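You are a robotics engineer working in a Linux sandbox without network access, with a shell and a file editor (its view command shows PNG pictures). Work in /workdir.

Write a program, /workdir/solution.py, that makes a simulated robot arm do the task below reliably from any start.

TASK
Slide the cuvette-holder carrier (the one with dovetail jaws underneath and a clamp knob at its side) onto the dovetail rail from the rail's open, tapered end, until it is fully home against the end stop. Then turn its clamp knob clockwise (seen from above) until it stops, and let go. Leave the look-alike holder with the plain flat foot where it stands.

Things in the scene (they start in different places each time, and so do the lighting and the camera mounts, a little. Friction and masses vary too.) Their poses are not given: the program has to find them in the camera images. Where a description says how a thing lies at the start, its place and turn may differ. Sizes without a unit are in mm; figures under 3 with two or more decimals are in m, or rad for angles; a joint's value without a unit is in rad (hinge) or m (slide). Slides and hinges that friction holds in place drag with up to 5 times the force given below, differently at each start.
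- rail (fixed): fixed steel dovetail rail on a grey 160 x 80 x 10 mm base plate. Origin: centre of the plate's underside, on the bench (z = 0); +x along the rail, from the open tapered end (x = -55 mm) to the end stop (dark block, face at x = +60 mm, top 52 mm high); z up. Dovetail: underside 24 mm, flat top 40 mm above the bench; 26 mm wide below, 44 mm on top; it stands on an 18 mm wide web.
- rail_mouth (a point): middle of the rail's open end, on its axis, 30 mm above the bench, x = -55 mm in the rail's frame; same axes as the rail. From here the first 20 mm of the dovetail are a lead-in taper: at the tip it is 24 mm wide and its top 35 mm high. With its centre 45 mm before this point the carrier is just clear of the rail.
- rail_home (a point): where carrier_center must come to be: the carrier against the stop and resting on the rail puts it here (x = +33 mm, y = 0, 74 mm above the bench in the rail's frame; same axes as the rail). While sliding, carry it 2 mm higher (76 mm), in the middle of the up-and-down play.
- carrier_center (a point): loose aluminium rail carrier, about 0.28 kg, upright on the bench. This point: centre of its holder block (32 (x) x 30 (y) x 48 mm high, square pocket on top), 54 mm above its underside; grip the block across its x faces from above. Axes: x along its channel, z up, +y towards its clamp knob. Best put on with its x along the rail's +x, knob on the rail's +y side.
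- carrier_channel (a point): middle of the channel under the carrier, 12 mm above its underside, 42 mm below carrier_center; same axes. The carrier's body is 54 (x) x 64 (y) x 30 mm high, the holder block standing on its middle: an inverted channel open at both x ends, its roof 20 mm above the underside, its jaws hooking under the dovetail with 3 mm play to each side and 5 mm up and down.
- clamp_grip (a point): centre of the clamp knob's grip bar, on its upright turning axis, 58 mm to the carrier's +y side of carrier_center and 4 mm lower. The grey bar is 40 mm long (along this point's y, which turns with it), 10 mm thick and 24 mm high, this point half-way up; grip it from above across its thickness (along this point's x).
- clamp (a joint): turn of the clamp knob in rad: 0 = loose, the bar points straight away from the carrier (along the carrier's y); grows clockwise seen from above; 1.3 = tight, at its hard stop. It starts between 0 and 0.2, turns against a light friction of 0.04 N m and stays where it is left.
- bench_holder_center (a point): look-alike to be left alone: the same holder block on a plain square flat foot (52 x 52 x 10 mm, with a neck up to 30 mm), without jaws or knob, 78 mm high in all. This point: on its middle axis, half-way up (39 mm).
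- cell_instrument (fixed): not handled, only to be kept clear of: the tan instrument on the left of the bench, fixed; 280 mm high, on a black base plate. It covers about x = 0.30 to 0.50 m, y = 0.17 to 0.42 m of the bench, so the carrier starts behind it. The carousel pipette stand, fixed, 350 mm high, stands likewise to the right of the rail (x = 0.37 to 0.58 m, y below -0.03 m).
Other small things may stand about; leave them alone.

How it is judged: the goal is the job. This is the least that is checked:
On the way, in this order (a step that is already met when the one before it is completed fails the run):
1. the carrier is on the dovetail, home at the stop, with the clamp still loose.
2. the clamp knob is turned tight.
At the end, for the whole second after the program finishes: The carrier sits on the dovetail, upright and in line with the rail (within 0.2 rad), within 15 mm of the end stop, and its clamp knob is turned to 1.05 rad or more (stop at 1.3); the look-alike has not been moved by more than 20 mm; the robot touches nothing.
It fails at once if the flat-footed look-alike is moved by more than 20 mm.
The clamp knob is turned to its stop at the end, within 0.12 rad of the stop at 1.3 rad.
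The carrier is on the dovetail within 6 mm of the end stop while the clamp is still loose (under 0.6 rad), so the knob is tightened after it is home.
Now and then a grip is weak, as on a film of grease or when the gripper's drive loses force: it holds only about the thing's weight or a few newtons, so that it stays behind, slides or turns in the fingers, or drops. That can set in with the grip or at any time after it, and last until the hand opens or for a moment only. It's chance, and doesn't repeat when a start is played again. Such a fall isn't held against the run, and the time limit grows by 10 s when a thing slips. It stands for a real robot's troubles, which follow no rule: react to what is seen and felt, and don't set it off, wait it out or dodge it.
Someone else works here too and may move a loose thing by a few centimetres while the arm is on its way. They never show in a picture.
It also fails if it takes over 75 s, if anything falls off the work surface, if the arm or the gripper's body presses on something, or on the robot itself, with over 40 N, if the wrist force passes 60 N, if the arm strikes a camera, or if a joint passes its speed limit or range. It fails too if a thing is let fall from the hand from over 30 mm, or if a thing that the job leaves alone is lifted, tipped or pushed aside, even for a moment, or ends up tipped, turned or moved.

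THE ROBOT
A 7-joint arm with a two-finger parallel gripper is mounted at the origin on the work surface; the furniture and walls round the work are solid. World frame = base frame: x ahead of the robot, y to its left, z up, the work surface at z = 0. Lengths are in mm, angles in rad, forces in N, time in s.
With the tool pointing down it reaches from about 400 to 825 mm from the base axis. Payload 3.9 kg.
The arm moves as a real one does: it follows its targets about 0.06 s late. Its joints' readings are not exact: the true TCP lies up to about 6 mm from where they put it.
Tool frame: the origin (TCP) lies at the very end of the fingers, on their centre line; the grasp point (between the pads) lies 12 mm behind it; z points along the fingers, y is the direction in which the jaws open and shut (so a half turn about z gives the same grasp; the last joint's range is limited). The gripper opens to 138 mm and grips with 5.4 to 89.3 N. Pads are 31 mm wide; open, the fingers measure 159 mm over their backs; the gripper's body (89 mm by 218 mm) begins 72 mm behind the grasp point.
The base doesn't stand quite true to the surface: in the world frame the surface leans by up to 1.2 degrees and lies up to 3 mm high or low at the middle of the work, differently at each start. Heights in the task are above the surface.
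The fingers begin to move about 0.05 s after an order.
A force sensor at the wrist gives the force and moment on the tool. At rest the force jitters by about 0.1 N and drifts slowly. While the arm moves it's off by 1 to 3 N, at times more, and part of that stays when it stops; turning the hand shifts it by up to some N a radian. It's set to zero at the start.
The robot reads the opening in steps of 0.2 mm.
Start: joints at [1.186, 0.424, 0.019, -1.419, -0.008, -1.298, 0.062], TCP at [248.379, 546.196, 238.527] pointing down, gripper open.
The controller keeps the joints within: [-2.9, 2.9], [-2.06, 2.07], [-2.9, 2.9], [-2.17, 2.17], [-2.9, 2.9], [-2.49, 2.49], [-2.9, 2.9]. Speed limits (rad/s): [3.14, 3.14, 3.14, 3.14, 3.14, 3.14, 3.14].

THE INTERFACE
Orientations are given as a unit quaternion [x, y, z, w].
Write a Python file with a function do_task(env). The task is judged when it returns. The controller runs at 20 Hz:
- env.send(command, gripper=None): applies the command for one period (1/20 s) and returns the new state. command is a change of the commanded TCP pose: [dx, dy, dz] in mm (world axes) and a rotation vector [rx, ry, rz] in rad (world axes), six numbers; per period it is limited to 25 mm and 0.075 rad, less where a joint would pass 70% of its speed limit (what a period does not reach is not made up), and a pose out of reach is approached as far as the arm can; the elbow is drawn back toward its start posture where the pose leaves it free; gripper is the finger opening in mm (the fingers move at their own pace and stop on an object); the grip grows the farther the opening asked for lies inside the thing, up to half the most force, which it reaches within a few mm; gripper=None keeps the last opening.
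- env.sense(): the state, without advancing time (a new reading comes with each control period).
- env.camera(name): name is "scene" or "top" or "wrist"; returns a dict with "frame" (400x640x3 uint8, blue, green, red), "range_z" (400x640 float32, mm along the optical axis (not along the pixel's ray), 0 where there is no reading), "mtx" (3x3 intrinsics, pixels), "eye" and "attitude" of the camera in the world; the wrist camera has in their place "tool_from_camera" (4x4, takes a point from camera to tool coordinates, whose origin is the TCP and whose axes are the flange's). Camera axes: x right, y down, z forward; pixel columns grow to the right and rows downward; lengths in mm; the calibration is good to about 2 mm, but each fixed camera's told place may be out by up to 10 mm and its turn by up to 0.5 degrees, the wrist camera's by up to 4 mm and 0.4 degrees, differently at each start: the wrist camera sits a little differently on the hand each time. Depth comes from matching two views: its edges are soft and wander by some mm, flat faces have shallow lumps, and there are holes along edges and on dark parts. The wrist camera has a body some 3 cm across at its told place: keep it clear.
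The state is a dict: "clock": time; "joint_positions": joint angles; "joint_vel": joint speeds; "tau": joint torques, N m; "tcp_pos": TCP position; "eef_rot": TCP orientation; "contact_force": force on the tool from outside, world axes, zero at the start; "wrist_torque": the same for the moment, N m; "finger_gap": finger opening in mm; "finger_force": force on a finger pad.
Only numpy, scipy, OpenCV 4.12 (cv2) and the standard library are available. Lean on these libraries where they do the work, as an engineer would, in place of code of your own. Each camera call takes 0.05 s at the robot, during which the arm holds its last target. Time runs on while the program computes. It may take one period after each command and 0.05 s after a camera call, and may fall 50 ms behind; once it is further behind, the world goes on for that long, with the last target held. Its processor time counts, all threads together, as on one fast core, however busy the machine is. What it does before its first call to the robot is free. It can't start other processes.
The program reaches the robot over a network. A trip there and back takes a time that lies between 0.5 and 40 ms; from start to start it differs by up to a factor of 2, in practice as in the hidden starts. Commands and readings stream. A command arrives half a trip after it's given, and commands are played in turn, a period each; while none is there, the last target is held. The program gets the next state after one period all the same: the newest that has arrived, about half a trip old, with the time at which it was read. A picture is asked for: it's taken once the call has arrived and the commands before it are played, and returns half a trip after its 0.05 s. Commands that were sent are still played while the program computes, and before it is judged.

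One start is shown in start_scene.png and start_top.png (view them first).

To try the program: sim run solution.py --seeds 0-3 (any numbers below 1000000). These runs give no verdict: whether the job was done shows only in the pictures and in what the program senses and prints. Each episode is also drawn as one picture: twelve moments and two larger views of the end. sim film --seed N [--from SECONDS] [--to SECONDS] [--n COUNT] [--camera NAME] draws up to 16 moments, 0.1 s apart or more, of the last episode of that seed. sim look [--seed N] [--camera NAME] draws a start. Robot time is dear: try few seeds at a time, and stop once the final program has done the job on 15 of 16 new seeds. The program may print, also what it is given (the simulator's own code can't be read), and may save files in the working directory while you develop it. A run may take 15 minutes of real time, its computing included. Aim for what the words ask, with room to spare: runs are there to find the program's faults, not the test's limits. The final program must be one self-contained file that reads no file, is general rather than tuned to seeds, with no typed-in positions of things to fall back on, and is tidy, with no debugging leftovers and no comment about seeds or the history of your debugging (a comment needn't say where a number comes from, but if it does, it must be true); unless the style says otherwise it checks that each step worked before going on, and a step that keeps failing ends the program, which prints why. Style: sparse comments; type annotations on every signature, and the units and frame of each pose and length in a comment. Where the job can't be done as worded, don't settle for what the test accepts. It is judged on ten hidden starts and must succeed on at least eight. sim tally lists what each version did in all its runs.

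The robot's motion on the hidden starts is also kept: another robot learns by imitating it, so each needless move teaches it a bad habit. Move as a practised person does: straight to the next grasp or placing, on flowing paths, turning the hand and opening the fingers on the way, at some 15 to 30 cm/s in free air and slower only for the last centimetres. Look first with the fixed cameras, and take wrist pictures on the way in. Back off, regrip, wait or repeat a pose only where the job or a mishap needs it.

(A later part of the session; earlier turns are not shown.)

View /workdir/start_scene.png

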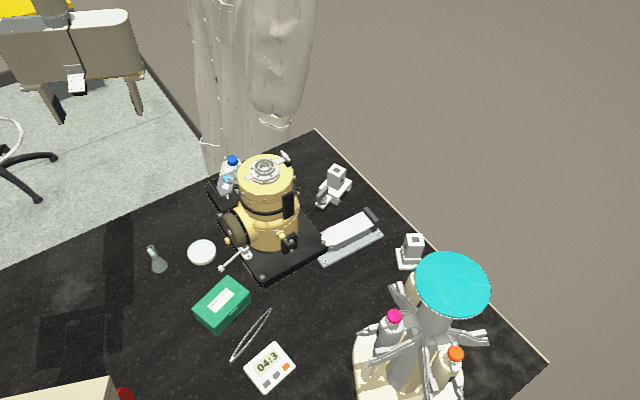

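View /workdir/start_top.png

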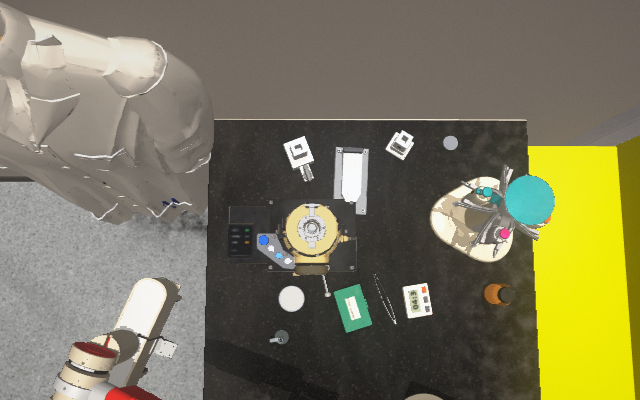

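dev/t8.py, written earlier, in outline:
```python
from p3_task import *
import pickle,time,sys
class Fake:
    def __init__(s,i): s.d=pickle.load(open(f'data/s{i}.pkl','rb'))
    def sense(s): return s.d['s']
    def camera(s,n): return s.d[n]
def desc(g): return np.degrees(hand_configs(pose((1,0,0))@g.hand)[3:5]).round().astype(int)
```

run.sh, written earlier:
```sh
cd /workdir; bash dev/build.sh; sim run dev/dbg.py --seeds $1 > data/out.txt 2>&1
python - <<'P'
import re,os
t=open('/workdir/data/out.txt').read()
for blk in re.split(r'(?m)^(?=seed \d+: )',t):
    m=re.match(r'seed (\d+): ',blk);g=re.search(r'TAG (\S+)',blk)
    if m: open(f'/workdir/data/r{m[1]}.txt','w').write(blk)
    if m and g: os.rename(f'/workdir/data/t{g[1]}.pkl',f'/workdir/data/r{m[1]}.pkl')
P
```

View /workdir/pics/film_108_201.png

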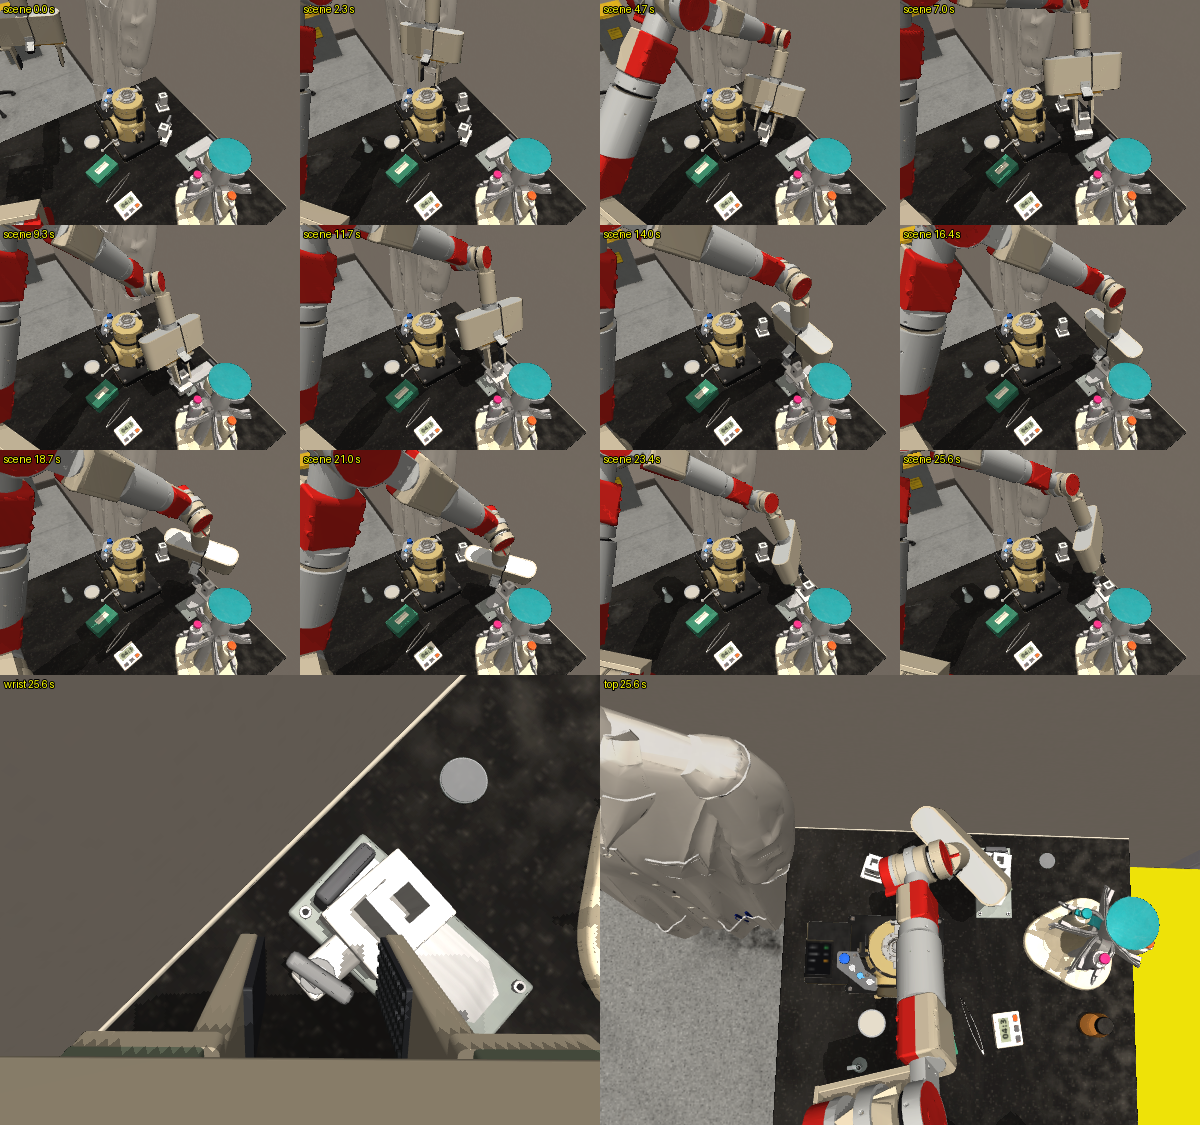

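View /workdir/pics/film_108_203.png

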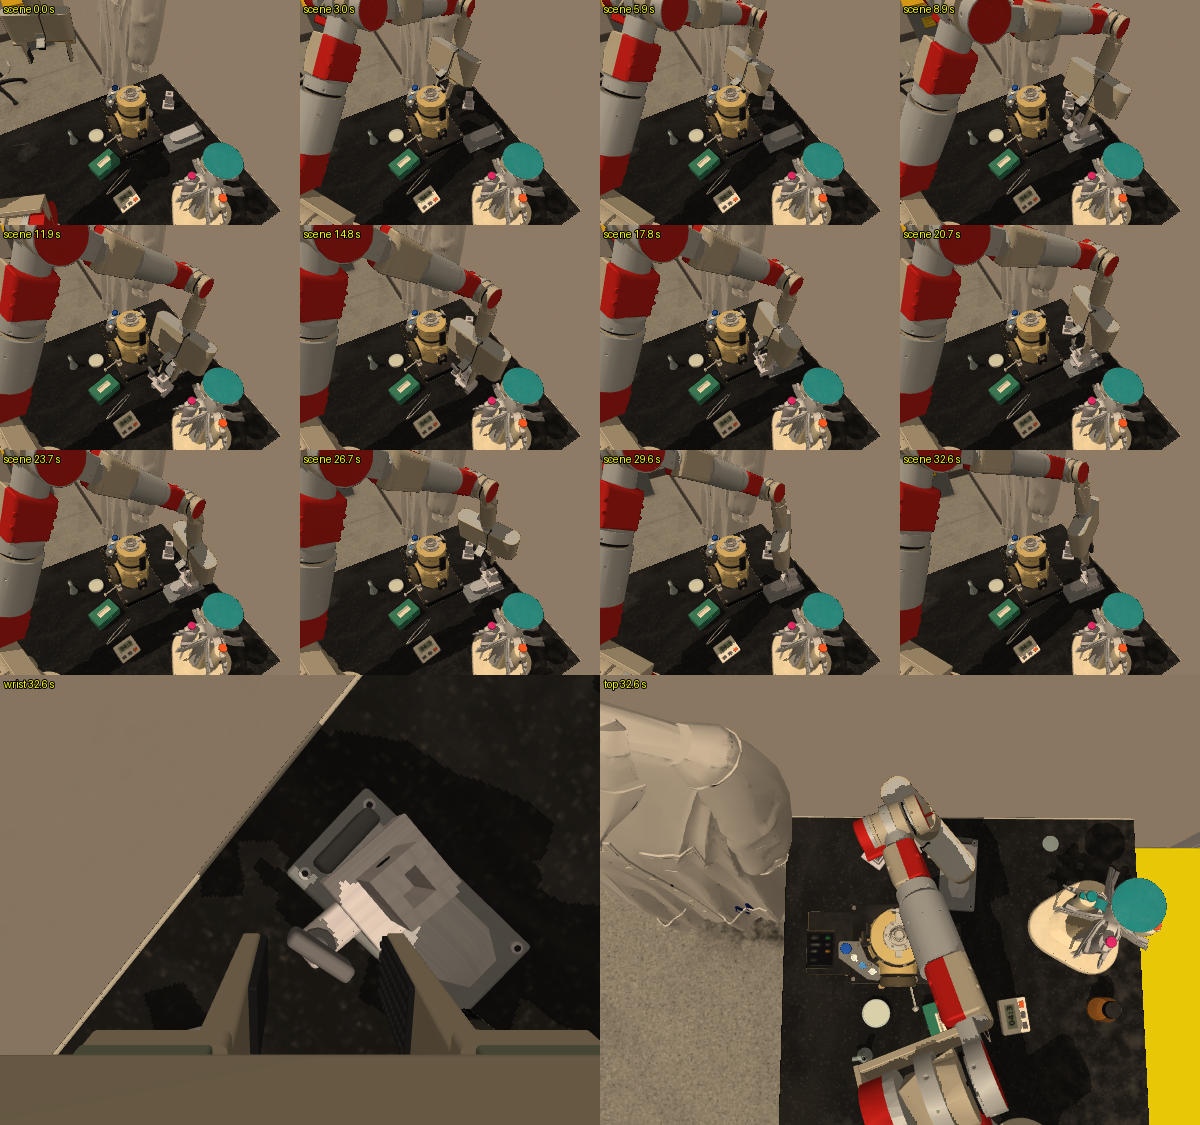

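```bash
cd /workdir; sed -n '/^# -* clearance/,/^# -* motion/p' solution.py | sed -n '60,400p'; python - <<'E'
import ast
t=ast.parse(open('/workdir/solution.py').read())
for n in ast.walk(t):
    if isinstance(n,ast.FunctionDef):
        if n.returns is None or any(a.annotation is None and a.arg not in('self','cls') for a in n.args.args): print('unannotated',n.name)
src=open('/workdir/solution.py').read()
import re
for n in ast.walk(t):
    names=[n.name] if isinstance(n,(ast.FunctionDef,ast.ClassDef)) else [x.id for x in ast.walk(n.targets[0]) if isinstance(x,ast.Name)] if isinstance(n,ast.Assign) else []
    for k in names:
        if len(re.findall(r'\b'+k+r'\b',src))<2: print('unused',k)
E
wc -l solution.py
```

```text
    last_joint = np.arctan2(np.sum(axis * poses[..., :3, 0], -1), -np.sum(axis * poses[..., :3, 1], -1))
    elbow_room = np.linalg.norm(wrist - (0, 0, 234), axis=-1) - 434
    centres = [wrist + s * axis for s in (0, 30, 62)] + [wrist + 41 * axis - s * forearm for s in (60, 120, 180)]
    return np.stack(centres, -2), np.stack([elbow_room, 100 * (2.78 - abs(last_joint))], -1)


def block_distance(block: Array, points: Array, size: Sequence[float] = (16, 15, BLOCK_TOP)) -> Array:
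    """Signed distance (mm) of world points from a block (half length, half width, height) and what is under it."""
    x, y, z = np.moveaxis(transform(np.linalg.inv(block), points), -1, 0)
    x, y, z = abs(x) - size[0], abs(y) - size[1], z - size[2]
    return (np.sqrt(x.clip(0) ** 2 + y.clip(0) ** 2 + z.clip(0) ** 2)
            + np.maximum(np.maximum(x, y), z).clip(max=0))


class Obstacles:
    """A height map of the bench with its signed distance field, and the rail and holder blocks on it."""
    CELL = 5.0  # mm
    CORNER = np.array([210.0, -190.0, -10.0])  # world x, y and height above the bench of the first cell, mm
    SHAPE = (112, 164, 88)

    def __init__(self, bench: Bench, points: Array, rail: Array, blocks: list[Array]) -> None:
        self.bench, self.dovetail, self.blocks = bench, rail @ pose((12, 0, 0)), blocks
        heights = self.raster(points)
        unseen = np.isinf(heights)
        nearest = ndimage.distance_transform_edt(unseen, return_distances=False, return_indices=True)
        behind_wall = ndimage.maximum_filter(heights, 5)[tuple(nearest)] > 420
        heights = np.maximum(np.where(unseen & behind_wall, 600, heights), 0)
        self.heights = np.where(unseen, ndimage.grey_closing(heights, size=5), heights)
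        self.field = self.distances()

    def raster(self, points: Array) -> Array:
        cells = np.rint((points[:, :2] - self.CORNER[:2]) / self.CELL).astype(int)
        inside = np.all((cells >= 0) & (cells < self.SHAPE[:2]), 1)
        heights, raised = np.full(self.SHAPE[:2], -np.inf), self.bench.height(points[inside])
        np.maximum.at(heights, tuple(cells[inside].T), np.where(raised > 8, raised, 0))
        return heights

    def add(self, points: Array) -> None:
        self.heights = np.maximum(self.heights, self.raster(points))
        self.field = self.distances()

    def distances(self) -> Array:
        # The cameras show less of the instrument than its stated height, so tall things count as that high.
        heights = np.where(self.heights > 150, np.maximum(self.heights, INSTRUMENT_HEIGHT), self.heights)
        levels = self.CORNER[2] + self.CELL * np.arange(self.SHAPE[2])
        above = (levels[:, None, None] - heights).astype(np.float32)
        solid = (above <= 0).astype(np.uint8)
        outer = np.array([cv2.distanceTransform(1 - layer, cv2.DIST_L2, 5) for layer in solid]).clip(0, 40)
        inner = np.array([cv2.distanceTransform(layer, cv2.DIST_L2, 5) for layer in solid]).clip(0, 40)
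        level = outer ** 2
        squared = level.copy()
        for drop in range(1, 15):
            np.minimum(squared[drop:], level[:-drop] + (drop - 0.5) ** 2, out=squared[drop:])
        outer = np.minimum(self.CELL * np.sqrt(squared), above)
        return np.where(solid, np.maximum(self.CELL * (1 - inner), above), outer).transpose(1, 2, 0).copy()

    def mapped(self, points: Array) -> Array:
        """Signed distance (mm) of world points (n x 3) from the height map."""
        index = (np.c_[points[:, :2], self.bench.height(points)] - self.CORNER).T / self.CELL
        return ndimage.map_coordinates(self.field, index, order=1, mode="nearest")

    def distance(self, points: Array, standing: Sequence[Array] = (), berth: float = -4.0) -> Array:
        """Signed distance (mm) of world points from all obstacles and from the blocks of standing carriers.

        Blocks are known more exactly than the map, so they count as 4 mm thinner, unless the look-alike and the
        rail are given a wider berth (mm).
        """
        flat = points.reshape(-1, 3)
        result = self.mapped(flat)
        low = flat[:, 2] < 160
        near = flat[low]
        result[low] = np.min([result[low], block_distance(self.dovetail, near, (60, 22, 40)) - berth + 2,
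                              *(block_distance(block, near) - berth for block in self.blocks),
                              *(block_distance(block, near) + 4 for block in standing)], axis=0)
        return result.reshape(points.shape[:-1])

    def gaps(self, poses: Array, shape: Array, standing: Sequence[Array] = (), berth: float = -4.0) -> Array:
        """Clearance (mm) of each ball of `shape`, at each of the poses."""
        centres = shape[:, :3] @ np.swapaxes(poses[..., :3, :3], -1, -2) + poses[..., None, :3, 3]
        return self.distance(centres, standing, berth) - shape[:, 3]

    def clearances(self, poses: Array, shape: Array, standing: Sequence[Array] = (), berth: float = -4.0) -> Array:
        """For each TCP pose: the clearances (mm) of the balls of `shape` (tool frame) and those of the arm."""
        arm, room = arm_model(poses)
        return np.concatenate([self.gaps(poses, shape, standing, berth), self.distance(arm) - 46, room], -1)


def scenery(view: View, stride: int, bench: Bench, tcp: Array, carrier: Array, blocks: Sequence[Array]) -> Array:
    """World points of a view without the robot, the carrier and the given holder blocks."""
    view = replace(view, depth=cv2.medianBlur(view.depth, 3), gray=cv2.medianBlur(view.gray, 3))
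    points = view.points(stride)
    points = points[bench.height(points) < 520]
    # Flat things hide in the depth's noise, but are much brighter than the bench.
    flat = (abs(bench.height(points)) < 10) & view.bright(view.probe(points)[1] / 1.5)
    points[flat, 2] += 10 - bench.height(points[flat])
    halo = 6 + 5 * view.blur(carrier[:3, 3])
    x, y, z = abs(transform(np.linalg.inv(carrier @ pose((0, 0, 40))), points)).T
    own = (x < 27 + halo) & (y < 32 + halo) & (z < 50)
    x, y, z = abs(transform(np.linalg.inv(carrier @ pose((0, 55, 40))), points)).T
    own |= (x < 13 + halo) & (y < 24 + halo) & (z < 32)
    for block in blocks:
        own |= (block_distance(block, points) < halo) & (bench.height(points) > 35)
    x, y, z = transform(np.linalg.inv(tcp), points).T
    own |= (abs(x) < 45) & (abs(y) < 100) & (z < 15) & (z > -200)
    return points[~own]


# ---------------------------------------------------------------- planning

def grip(turn: float, lean: float, height: float) -> Array:
    """TCP pose in a part's frame with the grasp point on the part's z axis at `height` (mm)."""
    return hand_poses(np.array([0, 0, height, turn, lean, 0])) @ pose((0, 0, 12))


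@dataclass(frozen=True)
class Grasp:
    hand: Array  # TCP pose in the part's frame
    width: float  # of the part between the pads, mm
    opening: float  # on the way in and out, mm
    cost: float  # as mm of extra travel


def leaning(turn: float, height: float, width: float, opening: float, cost: float, most: int) -> list[Grasp]:
    """A grasp from above, turned by `turn` degrees, and the same leaning by up to `most` degrees about the jaws."""
    return [Grasp(grip(np.radians(turn), lean, height), width, opening, cost + 250 * lean ** 2 + 40 * abs(lean))
            for lean in np.radians(sorted(range(-most, most + 1, 4), key=abs))]


# The block is taken across its x faces by choice; across its y faces one finger passes between block and knob.
CARRIER_GRASPS = [grasp for turn, width, opening, cost in ((90, 32, 52, 0), (-90, 32, 52, 30), (0, 30, 42, 80),
                                                           (180, 30, 42, 80))
                  for grasp in leaning(turn, 64, width, opening, cost, 40)]
# The bar is taken across its thickness by choice, else over its corners or its ends, which turns the hand's body.
KNOB_GRASPS = [grasp for turn, width, opening, cost in ((90, 10, 26, 0), (35, 37, 49, 150), (20, 40, 50, 150),
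                                                        (0, 40, 50, 150))
               for flip in (0, 180) for grasp in leaning(turn + flip, 58, width, opening, cost, 32)]
# What each way round a tight spot is worth, as mm of extra travel.
REGRASP_COST = 450.0  # a second grasp on the rail
REST_COST = 750.0  # setting the carrier down for a better grasp
BLIND_COST = 2000.0  # reaching the rail with the camera facing away from it
BLOCKED_COST = 3000.0  # a way in which the knob's bar would meet something


def penalty(clearance: Array) -> Array:
    """What a clearance (mm) costs, as mm of extra travel."""
    return (18 - clearance).clip(0) ** 2 + 30 * (7 - clearance).clip(0) ** 2


def on_rail(rail: Array, x: float, facing: float, z: float = SLIDING_Z) -> Array:
    """Pose of the carrier at x (mm) along the rail; facing is 0, or pi with the knob on the -y side."""
    return rail @ pose((x, 0, z), facing)


@dataclass(frozen=True)
class Leg:
    """What to do with the carrier in one grasp: set it down at `rest` (a pose), or slide it to `end` (mm)."""
    grasp: Grasp
    facing: float
    end: float = HOME_X
    rest: Array | None = None


class Planner:
    """Chooses grasps and paths that keep the hand clear of the instrument, the stand and the wall."""

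    def __init__(self, obstacles: Obstacles) -> None:
        self.obstacles = obstacles
        self.margin = 22.0  # that paths aim for, mm

    def grasp_costs(self, places: Array, grasps: Sequence[Grasp], standing: Sequence[Array] = (),
                    given: bool = False) -> Array:
        """Penalty of each grasp (last axis) on a part at each of the places (n x 4 x 4).

        At a place that is `given`, the lack of room that even the best grasp has is not counted.
        """
        room = np.empty((len(places), len(grasps), 3))  # for the fingers, the hand's body and the arm
        for opening in {grasp.opening for grasp in grasps}:
            chosen, shape = [i for i, grasp in enumerate(grasps) if grasp.opening == opening], hand_balls(opening)
            gaps = self.obstacles.clearances(places[:, None] @ [grasps[i].hand for i in chosen], shape, standing)
            room[:, chosen] = np.minimum.reduceat(gaps, [0, FINGER_BALLS, len(shape)], axis=-1)
        if given:
            best = penalty(room).sum(-1).argmin(1)
            room += (4 - room[np.arange(len(places)), best, None]).clip(0)
        return penalty(room).sum(-1)

    @staticmethod
    def yaws(place: Array, grasps: Sequence[Grasp]) -> Array:
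        return hand_configs(place[..., None, :, :] @ np.array([grasp.hand for grasp in grasps]))[..., 3]

    @staticmethod
    def reorienting(place: Array, grasps: Sequence[Grasp], hand: Array) -> Array:
        """Cost of turning from the configuration `hand` into each grasp; on a long way there, most of it is free."""
        change = abs(hand_configs(place @ np.array([grasp.hand for grasp in grasps])) - hand) * METRIC
        turning = np.linalg.norm(change[:, 3:], axis=1)
        return 0.25 * turning + 0.5 * (turning - np.linalg.norm(change[:, :3], axis=1)).clip(0)

    def knob_costs(self, carrier: Array, clamp: float) -> Array:
        """Cost of each of KNOB_GRASPS for turning the knob from `clamp` (rad) to its stop."""
        knobs = np.array([carrier @ pose((0, KNOB_Y, 0), -angle) for angle in np.linspace(clamp, CLAMP_STOP + 0.1, 7)])
        return self.grasp_costs(knobs, KNOB_GRASPS, [carrier]).max(0) + [grasp.cost for grasp in KNOB_GRASPS]

    def knob_grasp(self, carrier: Array, clamp: float, hand: Array) -> Grasp:
        turning = self.reorienting(carrier @ pose((0, KNOB_Y, 0), -clamp), KNOB_GRASPS, hand)
        return KNOB_GRASPS[np.argmin(self.knob_costs(carrier, clamp) + turning)]

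    def slide_costs(self, rail: Array, start: float, facing: float) -> tuple[Array, Array]:
        """For each of CARRIER_GRASPS: the cost of finishing the job from `start` (mm), and how far to slide in it."""
        xs = np.linspace(min(start, HOME_X), HOME_X, 14)
        places = np.array([on_rail(rail, x, facing) for x in xs])
        costs = self.grasp_costs(places, CARRIER_GRASPS, given=True)
        own = np.array([grasp.cost for grasp in CARRIER_GRASPS])
        home = on_rail(rail, HOME_X, facing, SEATED_Z)
        yaws = self.yaws(home, CARRIER_GRASPS)
        knob_yaws = self.yaws(home @ pose((0, KNOB_Y, 0)), KNOB_GRASPS)
        knob = (self.knob_costs(home, 0.1) + 120 * abs(knob_yaws - yaws[:, None])).min(1)
        second = np.maximum.accumulate(costs[::-1])[::-1] + own + knob
        rest_of_way = REGRASP_COST + (second[:, None] + 120 * abs(yaws - yaws[:, None])).min(-1)
        rest_of_way[xs < max(SAFE_X, start + 10)] = np.inf
        rest_of_way[-1] = knob
        total = np.maximum.accumulate(costs) + rest_of_way
        return total.min(0) + own + BLOCKED_COST * self.bar_blocked(places), xs[total.argmin(0)]

    def bar_blocked(self, places: Array) -> bool:
        """Whether the knob's bar meets something at one of the carrier poses. Low down, the map is a little fat."""
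        centres = np.vstack([transform(place, BAR_BALLS[:, :3]) for place in places])
        gaps = [self.obstacles.mapped(centres) + 4, *(block_distance(b, centres) - 2 for b in self.obstacles.blocks)]
        return np.min(gaps) < BAR_BALLS[0, 3]

    def rests(self, carrier: Array, entry: Array) -> tuple[Array, Array]:
        """Free poses on the bench on the way between two carrier poses, and the detour (mm) to each."""
        ground = self.obstacles.bench.frame()
        middle = (carrier[:2, 3] + entry[:2, 3]) / 2
        spots = transform(ground, lattice(*(m + np.arange(-260, 261, 20) for m in middle), [0]))
        footprints = spots[:, None] + lattice((-36, 0, 36), (-36, 0, 36), [18])
        bare = self.obstacles.distance(footprints, berth=15).min(-1) > 13
        # Well within the arm's reach, and not towards the bench's side edge.
        handy = (spots[:, 0] > 390) & (abs(spots[:, 1]) < max(abs(carrier[1, 3]) + 40, 300))
        spots = spots[bare & handy]
        detour = sum(np.linalg.norm(spots[:, :2] - end[:2, 3], axis=1) for end in (carrier, entry))
        detour -= np.linalg.norm(carrier[:2, 3] - entry[:2, 3])
        keep = np.argsort(detour)[:60]
        turns = nudges([0], [0], yaw_of(carrier) + np.radians(np.arange(0, 360, 30)))
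        places = np.tile(ground @ turns, (len(keep), 1, 1, 1))
        places[..., :3, 3] = spots[keep, None]
        places, detour = places.reshape(-1, 4, 4), np.repeat(detour[keep], len(turns))
        room = self.obstacles.gaps(pose((0, 0, 18)) @ places, CARRIER_BALLS, berth=10).min(-1)
        free = np.flatnonzero(room > 12)[:240]
        return places[free], detour[free]

    def nearest_rest(self, carrier: Array, grasp: Grasp) -> Array:
        """The handiest pose on the bench for a carrier that is held in `grasp`."""
        places, detour = self.rests(carrier, carrier)
        if len(places) == 0:
            raise Failure("no free place on the bench to set the carrier down")
        turning = abs(self.yaws(places, [grasp]) - self.yaws(carrier, [grasp]))
        return places[np.argmin(detour + (self.grasp_costs(places, [grasp]) + 200 * turning)[:, 0])]

    def leg_on_rail(self, rail: Array, x: float, facing: float, hand: Array) -> Leg:
        costs, ends = self.slide_costs(rail, x, facing)
        best = np.argmin(costs + self.reorienting(on_rail(rail, x, facing), CARRIER_GRASPS, hand))
        return Leg(CARRIER_GRASPS[best], facing, ends[best])

    def leg_from_bench(self, rail: Array, carrier: Array, hand: Array, rested: int) -> Leg:
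        """The cheapest way onto the rail. The knob goes on the -y side only if the +y side is blocked."""
        facing = 0.0
        onward, ends = self.slide_costs(rail, ENTRY_X, facing)
        if onward.min() > BLOCKED_COST:
            other, other_ends = self.slide_costs(rail, ENTRY_X, np.pi)
            if other.min() < onward.min():
                facing, onward, ends = np.pi, other, other_ends
        entry = on_rail(rail, ENTRY_X, facing)
        start_yaws, entry_yaws = self.yaws(carrier, CARRIER_GRASPS), self.yaws(entry, CARRIER_GRASPS)
        onward += BLIND_COST * (np.cos(entry_yaws - yaw_of(rail)) < -0.5)
        pick = self.grasp_costs(carrier[None], CARRIER_GRASPS, given=True)[0]
        pick += self.reorienting(carrier, CARRIER_GRASPS, hand)
        direct = pick + 80 * abs(entry_yaws - start_yaws) + onward
        best = direct.argmin()
        pick += [grasp.cost for grasp in CARRIER_GRASPS]
        places, detour = self.rests(carrier, entry)
        rest_cost = REST_COST * 4 ** rested
        if len(places) and direct[best] > pick.min() + onward.min() + rest_cost + 100:
            costs, yaws = self.grasp_costs(places, CARRIER_GRASPS), self.yaws(places, CARRIER_GRASPS)
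            first = pick + costs + 80 * abs(yaws - start_yaws)
            second = costs + 80 * abs(entry_yaws - yaws) + onward
            total = first + (second[:, None] + 120 * abs(yaws[:, None] - yaws[..., None])).min(-1) + detour[:, None]
            if total.min() + rest_cost < direct[best]:
                place, grasp = np.unravel_index(total.argmin(), total.shape)
                return Leg(CARRIER_GRASPS[grasp], facing, rest=places[place])
        return Leg(CARRIER_GRASPS[best], facing, ends[best])

    def path(self, start: Array, goal: Array, shape: Array, standing: Sequence[Array] = (),
             rises: bool = False, sinks: bool = False, carrying: bool = False) -> Array:
        """Hand configurations along a short, smooth, clear curve between two of them.

        It leaves straight up if it `rises` and arrives straight down if it `sinks`. When carrying, it stays
        low and keeps its lean.
        """
        count = 7
        knots = np.r_[[0] * 3, np.linspace(0, 1, count - 2), [1] * 3]
        basis = BSpline.design_matrix(np.linspace(0, 1, 30), knots, 3).toarray()
        line = start + np.convolve(knots[1:-1], np.ones(3) / 3, "valid")[:, None] * (goal - start)
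        free = np.zeros((count, 6), bool)
        free[1:-1, :4 if carrying else 5] = True
        lowest = np.full((count, 6), -np.inf)
        for row, end, vertical in ((1, start, rises), (-2, goal, sinks)):
            if vertical:
                line[row], free[row] = end + (0, 0, 12, 0, 0, 0), (False, False, True, False, False, False)
                lowest[row, 2] = 0
        steps, bends = np.diff(basis, axis=0), np.diff(basis, 2, axis=0)

        def crowding(configs: Array) -> Array:
            """Extra cost of a mm of travel at each configuration."""
            short = self.margin - self.obstacles.clearances(hand_poses(configs), shape, standing, berth=10)
            cost = (0.004 * short.clip(0) ** 2 + 0.15 * (short - 11).clip(0) ** 2).sum(-1)
            return cost + carrying * (configs[..., 2] - 40) / 200

        def control(offsets: Array) -> Array:
            points = line * METRIC
            points[free] += offsets
            return points

        def cost(offsets: Array) -> tuple[float, Array]:
            points = control(offsets)
            probes = (basis @ points + np.eye(6, k=-1)[:, None]) / METRIC
            crowd = crowding(probes)
            step, bend = steps @ points, bends @ points
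            length = np.sqrt(np.sum(step ** 2, 1) + 1)
            rate = 1 + (crowd[0, 1:] + crowd[0, :-1]) / 2
            gradient = np.c_[(crowd[1:] - crowd[0]).T, np.zeros(len(basis))]
            slope = basis.T @ (gradient * np.convolve(length, [0.5, 0.5])[:, None])
            slope += steps.T @ (step * (rate / length)[:, None]) + bends.T @ bend
            return rate @ length + 0.5 * np.sum(bend ** 2), slope[free]

        # Start from the best of some simple arches at each of several heights.
        arch = np.array([0, 0.6, 1, 1, 1, 0.6, 0])[:, None]
        timing = 0.3 * METRIC[3] * (goal[3] - start[3])
        results = []
        for lift in (20, 140):
            guesses = np.array([(arch * (x, y, lift, turn, 0, 0))[free].clip(lowest[free])
                                for x, y, turn in product((-60, 0, 60, 120), (-70, 0, 70), (-timing, 0, timing))])
            curves = basis[::2] @ np.array([control(guess) for guess in guesses])
unused do_task
1341 solution.py
```

```bash
cd /workdir; sim run solution.py --seeds 204-209
```

```text
seed 204: ran (29.17 s, 0.93 s of it while the program computed)
  peaks (forces smoothed over 0.04 s; joint_speed as a share of its limit): {'wrist_N': 11.3, 'joint_speed': 0.46}
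  printed:
    Done: carrier 3.0 mm from home, 0.11 rad off line, knob on the +y side at 1.31 rad
seed 205: ran (41.71 s, 2.0 s of it while the program computed)
  peaks (forces smoothed over 0.04 s; joint_speed as a share of its limit): {'wrist_N': 7.44, 'joint_speed': 0.39}; upsets: ['carrier was moved 21 mm at 2.4 s']
  printed:
    Done: carrier 0.0 mm from home, 0.05 rad off line, knob on the -y side at 1.32 rad
seed 206: ran (22.87 s, 0.97 s of it while the program computed)
  peaks (forces smoothed over 0.04 s; joint_speed as a share of its limit): {'wrist_N': 8.38, 'joint_speed': 0.35}; upsets: ['carrier was moved 22 mm at 3.5 s']
  printed:
    8.9 s: the grip gave way in the air
    Done: carrier 2.8 mm from home, 0.10 rad off line, knob on the +y side at 1.30 rad
seed 207: ran (26.6 s, 1.28 s of it while the program computed)
  peaks (forces smoothed over 0.04 s; joint_speed as a share of its limit): {'wrist_N': 8.61, 'joint_speed': 0.3}; upsets: ['carrier was moved 16 mm at 1.6 s']
  printed:
    Done: carrier 2.2 mm from home, 0.10 rad off line, knob on the +y side at 1.30 rad
seed 208: ran (36.19 s, 1.17 s of it while the program computed)
  peaks (forces smoothed over 0.04 s; joint_speed as a share of its limit): {'wrist_N': 18.45, 'joint_speed': 0.56}
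  printed:
    30.1 s: the knob stands at 1.13 rad
    Done: carrier 0.9 mm from home, 0.03 rad off line, knob on the -y side at 1.29 rad
seed 209: ran (23.68 s, 0.66 s of it while the program computed)
  peaks (forces smoothed over 0.04 s; joint_speed as a share of its limit): {'wrist_N': 18.13, 'joint_speed': 0.42}
  printed:
    Done: carrier 2.6 mm from home, 0.10 rad off line, knob on the +y side at 1.32 rad
seed 204 drawn, picture: /workdir/pics/film_114_204.png
seed 205 drawn, picture: /workdir/pics/film_114_205.png
seed 206 drawn, picture: /workdir/pics/film_114_206.png
seed 207 drawn, picture: /workdir/pics/film_114_207.png
seed 208 drawn, picture: /workdir/pics/film_114_208.png
seed 209 drawn, picture: /workdir/pics/film_114_209.png
6 run
```

View /workdir/pics/film_114_205.png

View /workdir/pics/film_114_208.png

View /workdir/pics/film_114_206.png

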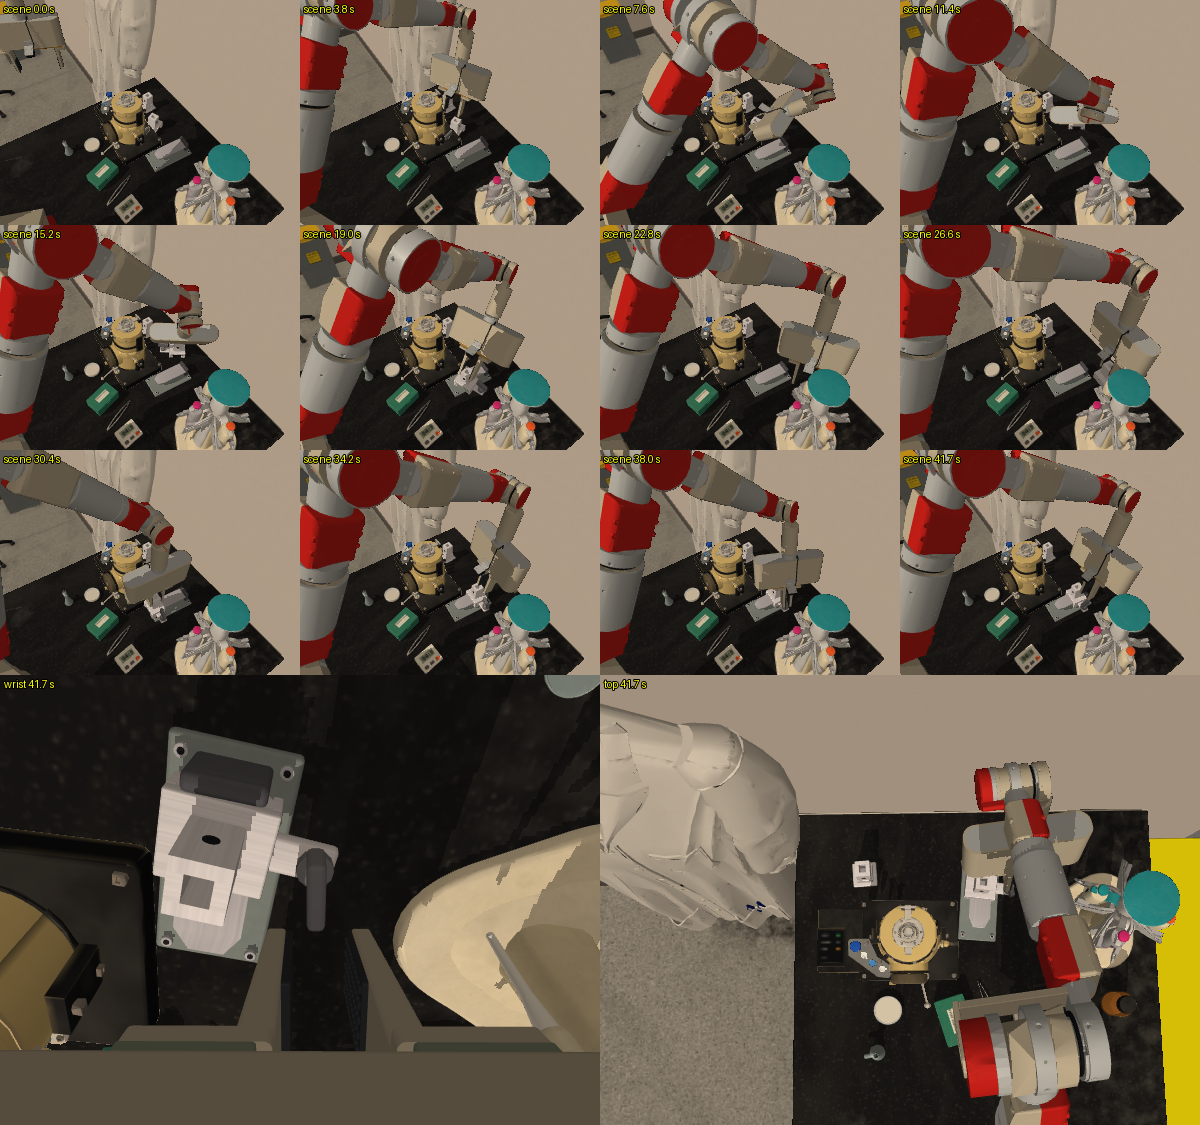

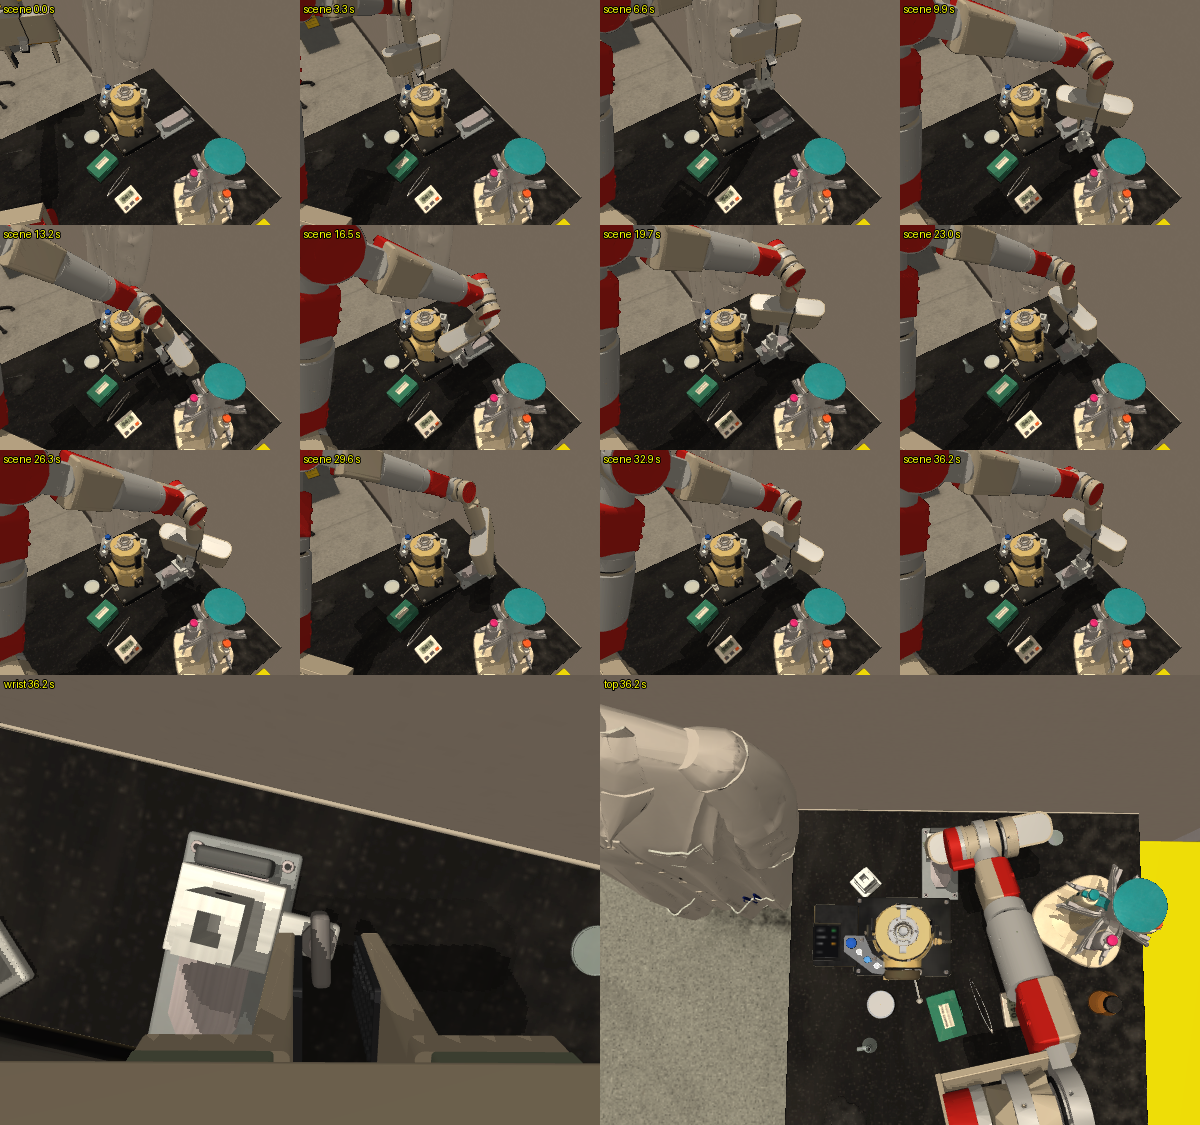

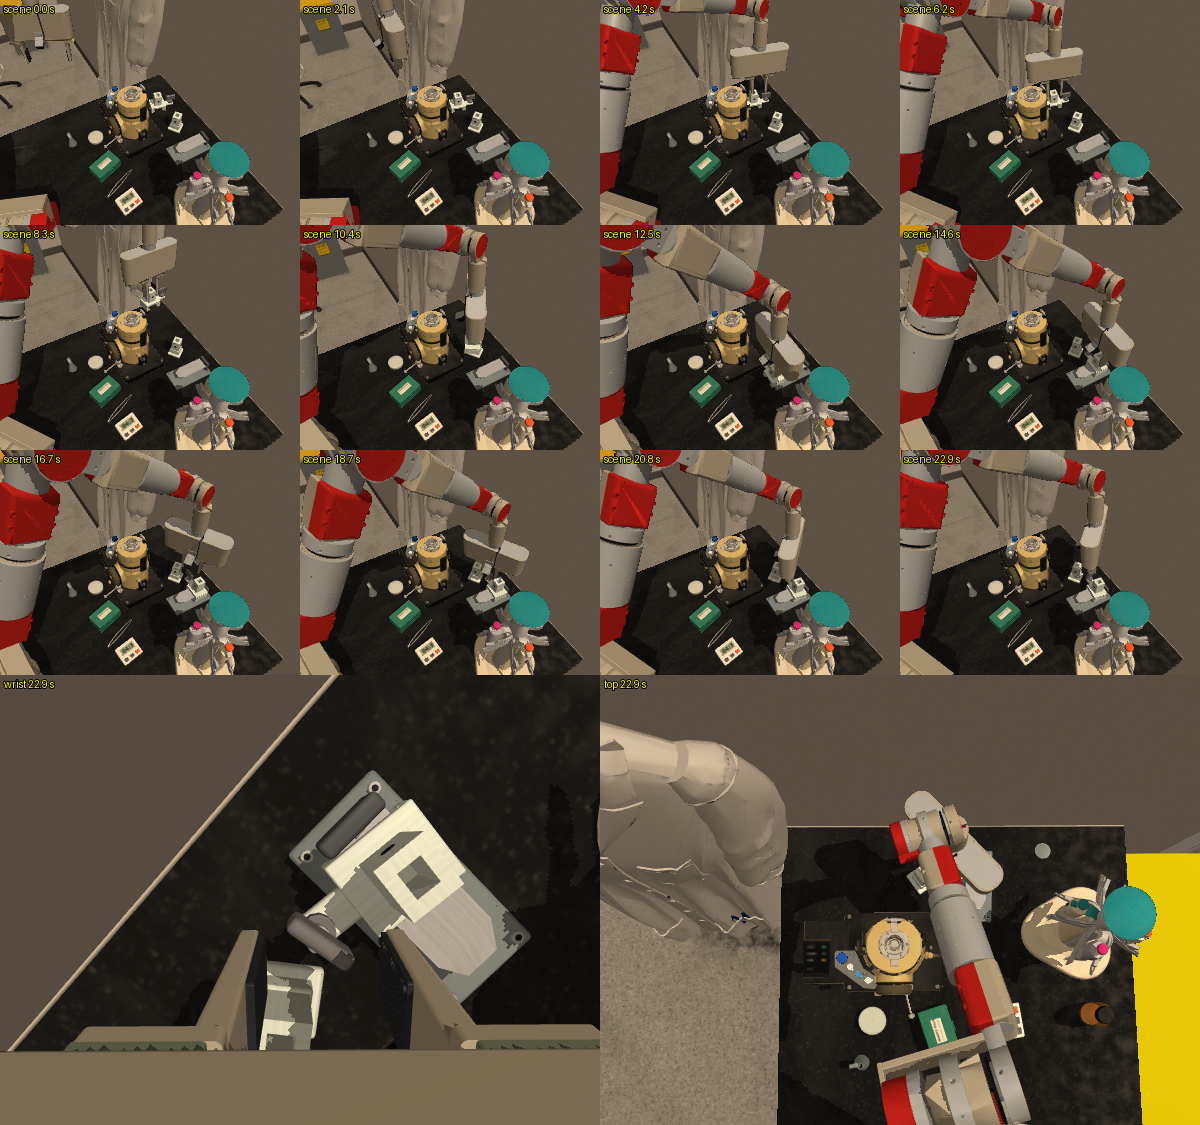

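```bash
cd /workdir; md5sum solution.py; bash dev/run.sh 205,208; md5sum solution.py; cat data/out.txt | cut -c1-200
```

```text
3095845e5f2f5766480069564bd94103  solution.py
3095845e5f2f5766480069564bd94103  solution.py
seed 205: ran (37.94 s, 1.81 s of it while the program computed)
  peaks (forces smoothed over 0.04 s; joint_speed as a share of its limit): {'wrist_N': 10.78, 'joint_speed': 0.4}; upsets: ['carrier was moved 21 mm at 2.4 s']
  printed:
       0.00- 0.00 choose_leg [-90  16] end 33 facing 3.1 rest [583.22  -5.63] | carrier [537.8  238.7    7.35] yaw 2.020 tilt [-10.37  -2.34]
       0.00- 3.48 go_to 
       3.55- 3.55 find_carrier [537.56 219.24   5.39] yaw 2.008 tilt [-14.55  -1.14] rel [ 11.7  117.35  -1.95] yaw 2.086 tilt [-4.19  0.38] score 0.79 0.79
       3.55- 3.55 choose_leg [-180   40] end 33 facing 3.1 rest [623.09 184.64] | carrier [537.56 219.24   5.39] yaw 2.008 tilt [-14.55  -1.14]
       3.55- 3.55 choose_leg [-180   40] end 33 facing 3.1 rest [623.09 184.64] | carrier [537.56 219.24   5.39] yaw 2.008 tilt [-14.55  -1.14]
       3.55- 6.53 go_to 
       6.59- 6.59 find_carrier [537.5  214.99   3.6 ] yaw 2.007 tilt [-7.84  0.73] rel [ 11.95 113.11  -3.73] yaw 2.086 tilt [2.36 2.77] score 0.74 0.74
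       6.59- 8.34 take [-180   40] gap 29.8 err [ 1.51 -3.94 -1.43] F [ 0.39 -2.01  0.8 ]
       8.96- 8.96 find_held True[-3.21  0.01 -1.48 -1.95  6.64  0.55] score 0.73
       8.34-11.26 carry 
      11.26-12.01 set_down 
      12.01-12.01 choose_leg [90  0] end 33 facing 3.1 rest None | carrier [623.09 184.64   8.18] yaw 0.960 tilt [-10.48  -1.94]
      12.01-17.52 go_to 
      17.57-17.57 find_carrier [620.65 189.09   6.12] yaw 0.964 tilt [-12.98  -4.95] rel [96.9  93.84 -2.02] yaw 1.042 tilt [-2.32 -3.3 ] score 0.87 0.87
      17.57-19.32 take [90  0] gap 31.9 err [-1.39  3.06  0.04] F [-0.06 -0.23  0.13]
      19.95-19.95 find_held True[ 0.12  2.11  0.22  5.12 -1.4  -5.86] score 0.59
      19.32-24.40 carry 
      25.02-25.02 find_held True[-0.01  2.19  0.29 -1.76 -0.33  7.3 ] score 0.58
      25.02-25.02 spot_rail [516.62 103.34   5.17] yaw -0.089 tilt [-10.68  -1.74] rel [-86.96   1.82  22.96] yaw -3.132 tilt [0.24 3.84] score 0.58 0.76
      25.02-27.42 slide at [33.   -0.18 20.16] F [-9.39 -1.39  6.18]
      27.62-31.87 go_to 
      31.93-31.93 find_knob clamp 0.181 [33.78  0.49 19.72] yaw 3.138 tilt [-0. -0.][0.02 0.22 0.02] score 0.98 0.92
      31.93-33.73 take [-90   4] gap 9.7 err [-1.12 -0.26 -0.24] F [ 1.01 -0.23  2.03]
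      33.73-35.48 turn felt True F [-4.   -0.16  6.44] shift [ 5.14  0.36 -0.16]
      36.59-36.59 find_knob clamp 1.311 [40.24  2.04 19.38] yaw 3.070 tilt [-0. -0.][7.6  1.91 0.27] score 0.81 0.82
    Done: carrier 7.2 mm from home, 0.07 rad off line, knob on the -y side at 1.31 rad
    TAG 326.5406 end 36.5917
seed 208: ran (41.93 s, 1.48 s of it while the program computed)
  peaks (forces smoothed over 0.04 s; joint_speed as a share of its limit): {'wrist_N': 20.77, 'joint_speed': 0.53}
  printed:
       0.00- 0.00 choose_leg [0 0] end 33 facing 3.1 rest [578.17  75.44] | carrier [485.61 417.35   8.31] yaw 1.470 tilt [ 4.57 -5.93]
       0.00- 3.07 go_to 
       3.13- 3.13 find_carrier [488.06 419.12   8.12] yaw 1.451 tilt [ -2.05 -12.86] rel [-109.77  245.55   -0.07] yaw 1.448 tilt [-6.24 -6.95] score 0.70 0.70
       3.13- 4.28 take [0 0] gap 29.8 err [-0.03  0.26  0.53] F [-0.34  0.19 -0.74]
       4.96- 4.96 find_held True[ 0.16  0.05  0.2  -3.24 -0.16 -0.34] score 0.44
       4.28- 8.01 carry 
       8.01- 8.61 set_down 
       8.61- 8.61 choose_leg [-90 -24] end -14 facing 3.1 rest None | carrier [578.17  75.44   5.75] yaw 1.470 tilt [ 4.36 -6.32]
       8.61-11.31 go_to 
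      11.38-11.38 find_carrier [571.6   78.25   4.97] yaw 1.475 tilt [-3.06 -9.27] rel [-27.36 -95.61  -0.86] yaw 1.472 tilt [-7.24 -3.35] score 0.68 0.68
      11.38-12.68 take [-90 -24] gap 31.9 err [0.08 0.03 0.09] F [ 0.12  0.4  -0.13]
      13.26-13.26 find_held True[ 0.19 -0.15 -0.18  2.17  0.96  1.22] score 0.68
      12.68-15.76 carry 
      16.32-16.32 find_held True[-0.05 -0.07 -0.19  3.04  1.3   0.13] score 0.66
      16.32-16.32 spot_rail [601.5  171.44   5.57] yaw 0.003 tilt [ 3.85 -6.36] rel [-92.12   2.11  21.14] yaw 3.137 tilt [ 7.31 -3.25] score 0.66 0.63
      16.32-17.72 slide at [-14.51   0.63  20.68] F [ 0.92  0.05 -3.34]
      17.92-17.92 choose_leg [-90 -32] end 18 facing 3.1 rest None | carrier [587.06 171.27  25.63] yaw -3.139 tilt [ 3.85 -6.36]
      17.92-20.68 go_to 
      20.74-20.74 find_carrier [586.67 170.79  25.05] yaw -3.138 tilt [ 0.46 -9.54] rel [-14.91  -0.48  19.42] yaw -3.141 tilt [-3.4  -3.18] score 0.84
      20.74-21.99 take [-90 -32] gap 31.9 err [-0.05  0.2   0.36] F [-0.13  0.99  0.32]
      22.06-22.06 find_held True[ 0.13 -0.26  0.5   1.91 -0.15  1.76] score 0.64
    22.8 s: the carrier did not slide along the rail
      22.82-22.82 find_held True[-0.   -0.2   0.87 -0.07  6.17 -0.27] score 0.62
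      22.76-23.02 recover 
      23.02-23.02 choose_leg [-90 -16] end 21 facing 3.1 rest None | carrier [611.71 171.38  25.94] yaw -3.139 tilt [18.83 -3.51]
      23.02-26.62 go_to 
      26.68-26.68 find_carrier [613.16 173.11  25.49] yaw -3.140 tilt [-3.83 -2.8 ] rel [11.59  1.76 19.95] yaw 3.140 tilt [-7.67  3.58] score 0.92
    27.3 s: unexpected contact of 14 N
      27.33-27.33 choose_leg [180  -8] end 33 facing 3.1 rest None | carrier [613.16 173.11  25.49] yaw -3.140 tilt [-3.83 -2.8 ]
      27.33-31.47 go_to 
      31.52-31.52 find_carrier [612.55 173.97  25.98] yaw 3.141 tilt [-0.07 -9.53] rel [10.98  2.63 20.44] yaw 3.138 tilt [-3.93 -3.17] score 0.72
      31.52-32.67 take [180  -8] gap 29.8 err [0.08 0.36 0.28] F [-0.37  1.32  1.05]
      32.74-32.74 find_held True[  0.01  -0.23   0.39  -1.76 -21.74 -15.7 ] score 0.58
      32.74-33.69 slide at [33.   -0.33 21.22] F [-7.27  1.6  -0.22]
      33.84-36.40 go_to 
      36.47-36.47 find_knob clamp 0.049 [32.44 -0.39 20.33] yaw 3.126 tilt [0. 0.][-0.18  0.05  0.4 ] score 1.00 0.78
      36.47-37.72 take [-145   -4] gap 35.8 err [-0.39  0.21 -0.09] F [-1.2   0.2   1.02]
      37.72-39.47 turn felt True F [-6.69  0.67  6.43] shift [ 2.   -0.21 -0.56]
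      40.58-40.58 find_knob clamp 1.305 [31.23  0.8  20.27] yaw 3.123 tilt [0. 0.][-1.04  0.26  0.14] score 0.97 0.31
    Done: carrier 1.8 mm from home, 0.02 rad off line, knob on the -y side at 1.31 rad
    TAG 373.9035 end 40.575
seed 205 drawn, picture: /workdir/pics/film_116_205.png
seed 208 drawn, picture: /workdir/pics/film_116_208.png
2 run
```

```bash
cd /workdir; export OMP_NUM_THREADS=1; cat > dev/t21.py <<'E'
from t8 import *
log,views,sh=pickle.load(open('data/r208.pkl','rb'))
f=Fake(0);f.d=sh;j=Job(f);tiles=[]
def tile():
    h=j.obstacles.heights;im=cv2.applyColorMap((h.clip(0,380)/1.5).astype(np.uint8),cv2.COLORMAP_TURBO)[::-1,::-1];tiles.append(cv2.resize(im,None,fx=4,fy=4,interpolation=cv2.INTER_NEAREST))
tile()
for v in views:
    s=v['state']
    if round(s['clock'],1) in (3.1,11.4):
        w=View(**v['view']);tcp=rigid(Rotation.from_quat(s['eef_rot']),s['tcp_pos']);j.obstacles.add(scenery(w,2,j.bench,tcp,v['fits'][-1][1],j.obstacles.blocks));tile()
    if round(s['clock'],1)==16.3: j.spot_rail(View(**v['view']))
cv2.imwrite('pics/a.png',np.hstack(tiles))
for x in (-14,10,33):
    P=on_rail(j.rail,x,np.pi)
    for g in CARRIER_GRASPS:
        d=desc(g)
        if abs(d[0])==180 and d[1] in (0,-8,-16) or d[0]==-90 and d[1]==-32:
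            B=hand_balls(g.opening);c=j.obstacles.clearances(P@g.hand,B);i=c.argmin();print(x,d,np.minimum.reduceat(c,[0,16,len(B)]),i,transform(P@g.hand,B[min(i,74),:3]))
E
python dev/t21.py
```

View /workdir/pics/a.png

```text
-14 [-90 -32] [ 2.23  8.83 67.91] 9 [556.86 175.35 104.12]
-14 [-180    0] [13.89 -6.8  89.9 ] 25 [588.25 170.17 199.62]
-14 [180  -8] [ 14.2  -25.23 135.97] 27 [566.44 169.8  248.17]
-14 [180 -16] [ 14.74 -22.81  71.01] 25 [558.46 170.11 195.55]
10 [-90 -32] [ 9.95 -2.25 43.94] 56 [709.25 124.64 164.65]
10 [-180    0] [ 23.6  -12.72  65.9 ] 69 [569.19 175.19 187.73]
10 [180  -8] [ 23.55 -11.09 111.97] 72 [584.35 169.56 292.66]
10 [180 -16] [ 23.62 -24.31 141.96] 27 [568.86 169.83 243.57]
33 [-90 -32] [ 15.33 -25.25  20.96] 56 [732.25 124.7  164.56]
33 [-180    0] [ 25.34 -18.46  42.9 ] 70 [716.46 180.13 263.19]
33 [180  -8] [26.24 -2.73 88.97] 69 [579.22 175.26 180.77]
33 [180 -16] [ 27.36 -16.2  134.18] 72 [579.63 169.59 286.79]
```

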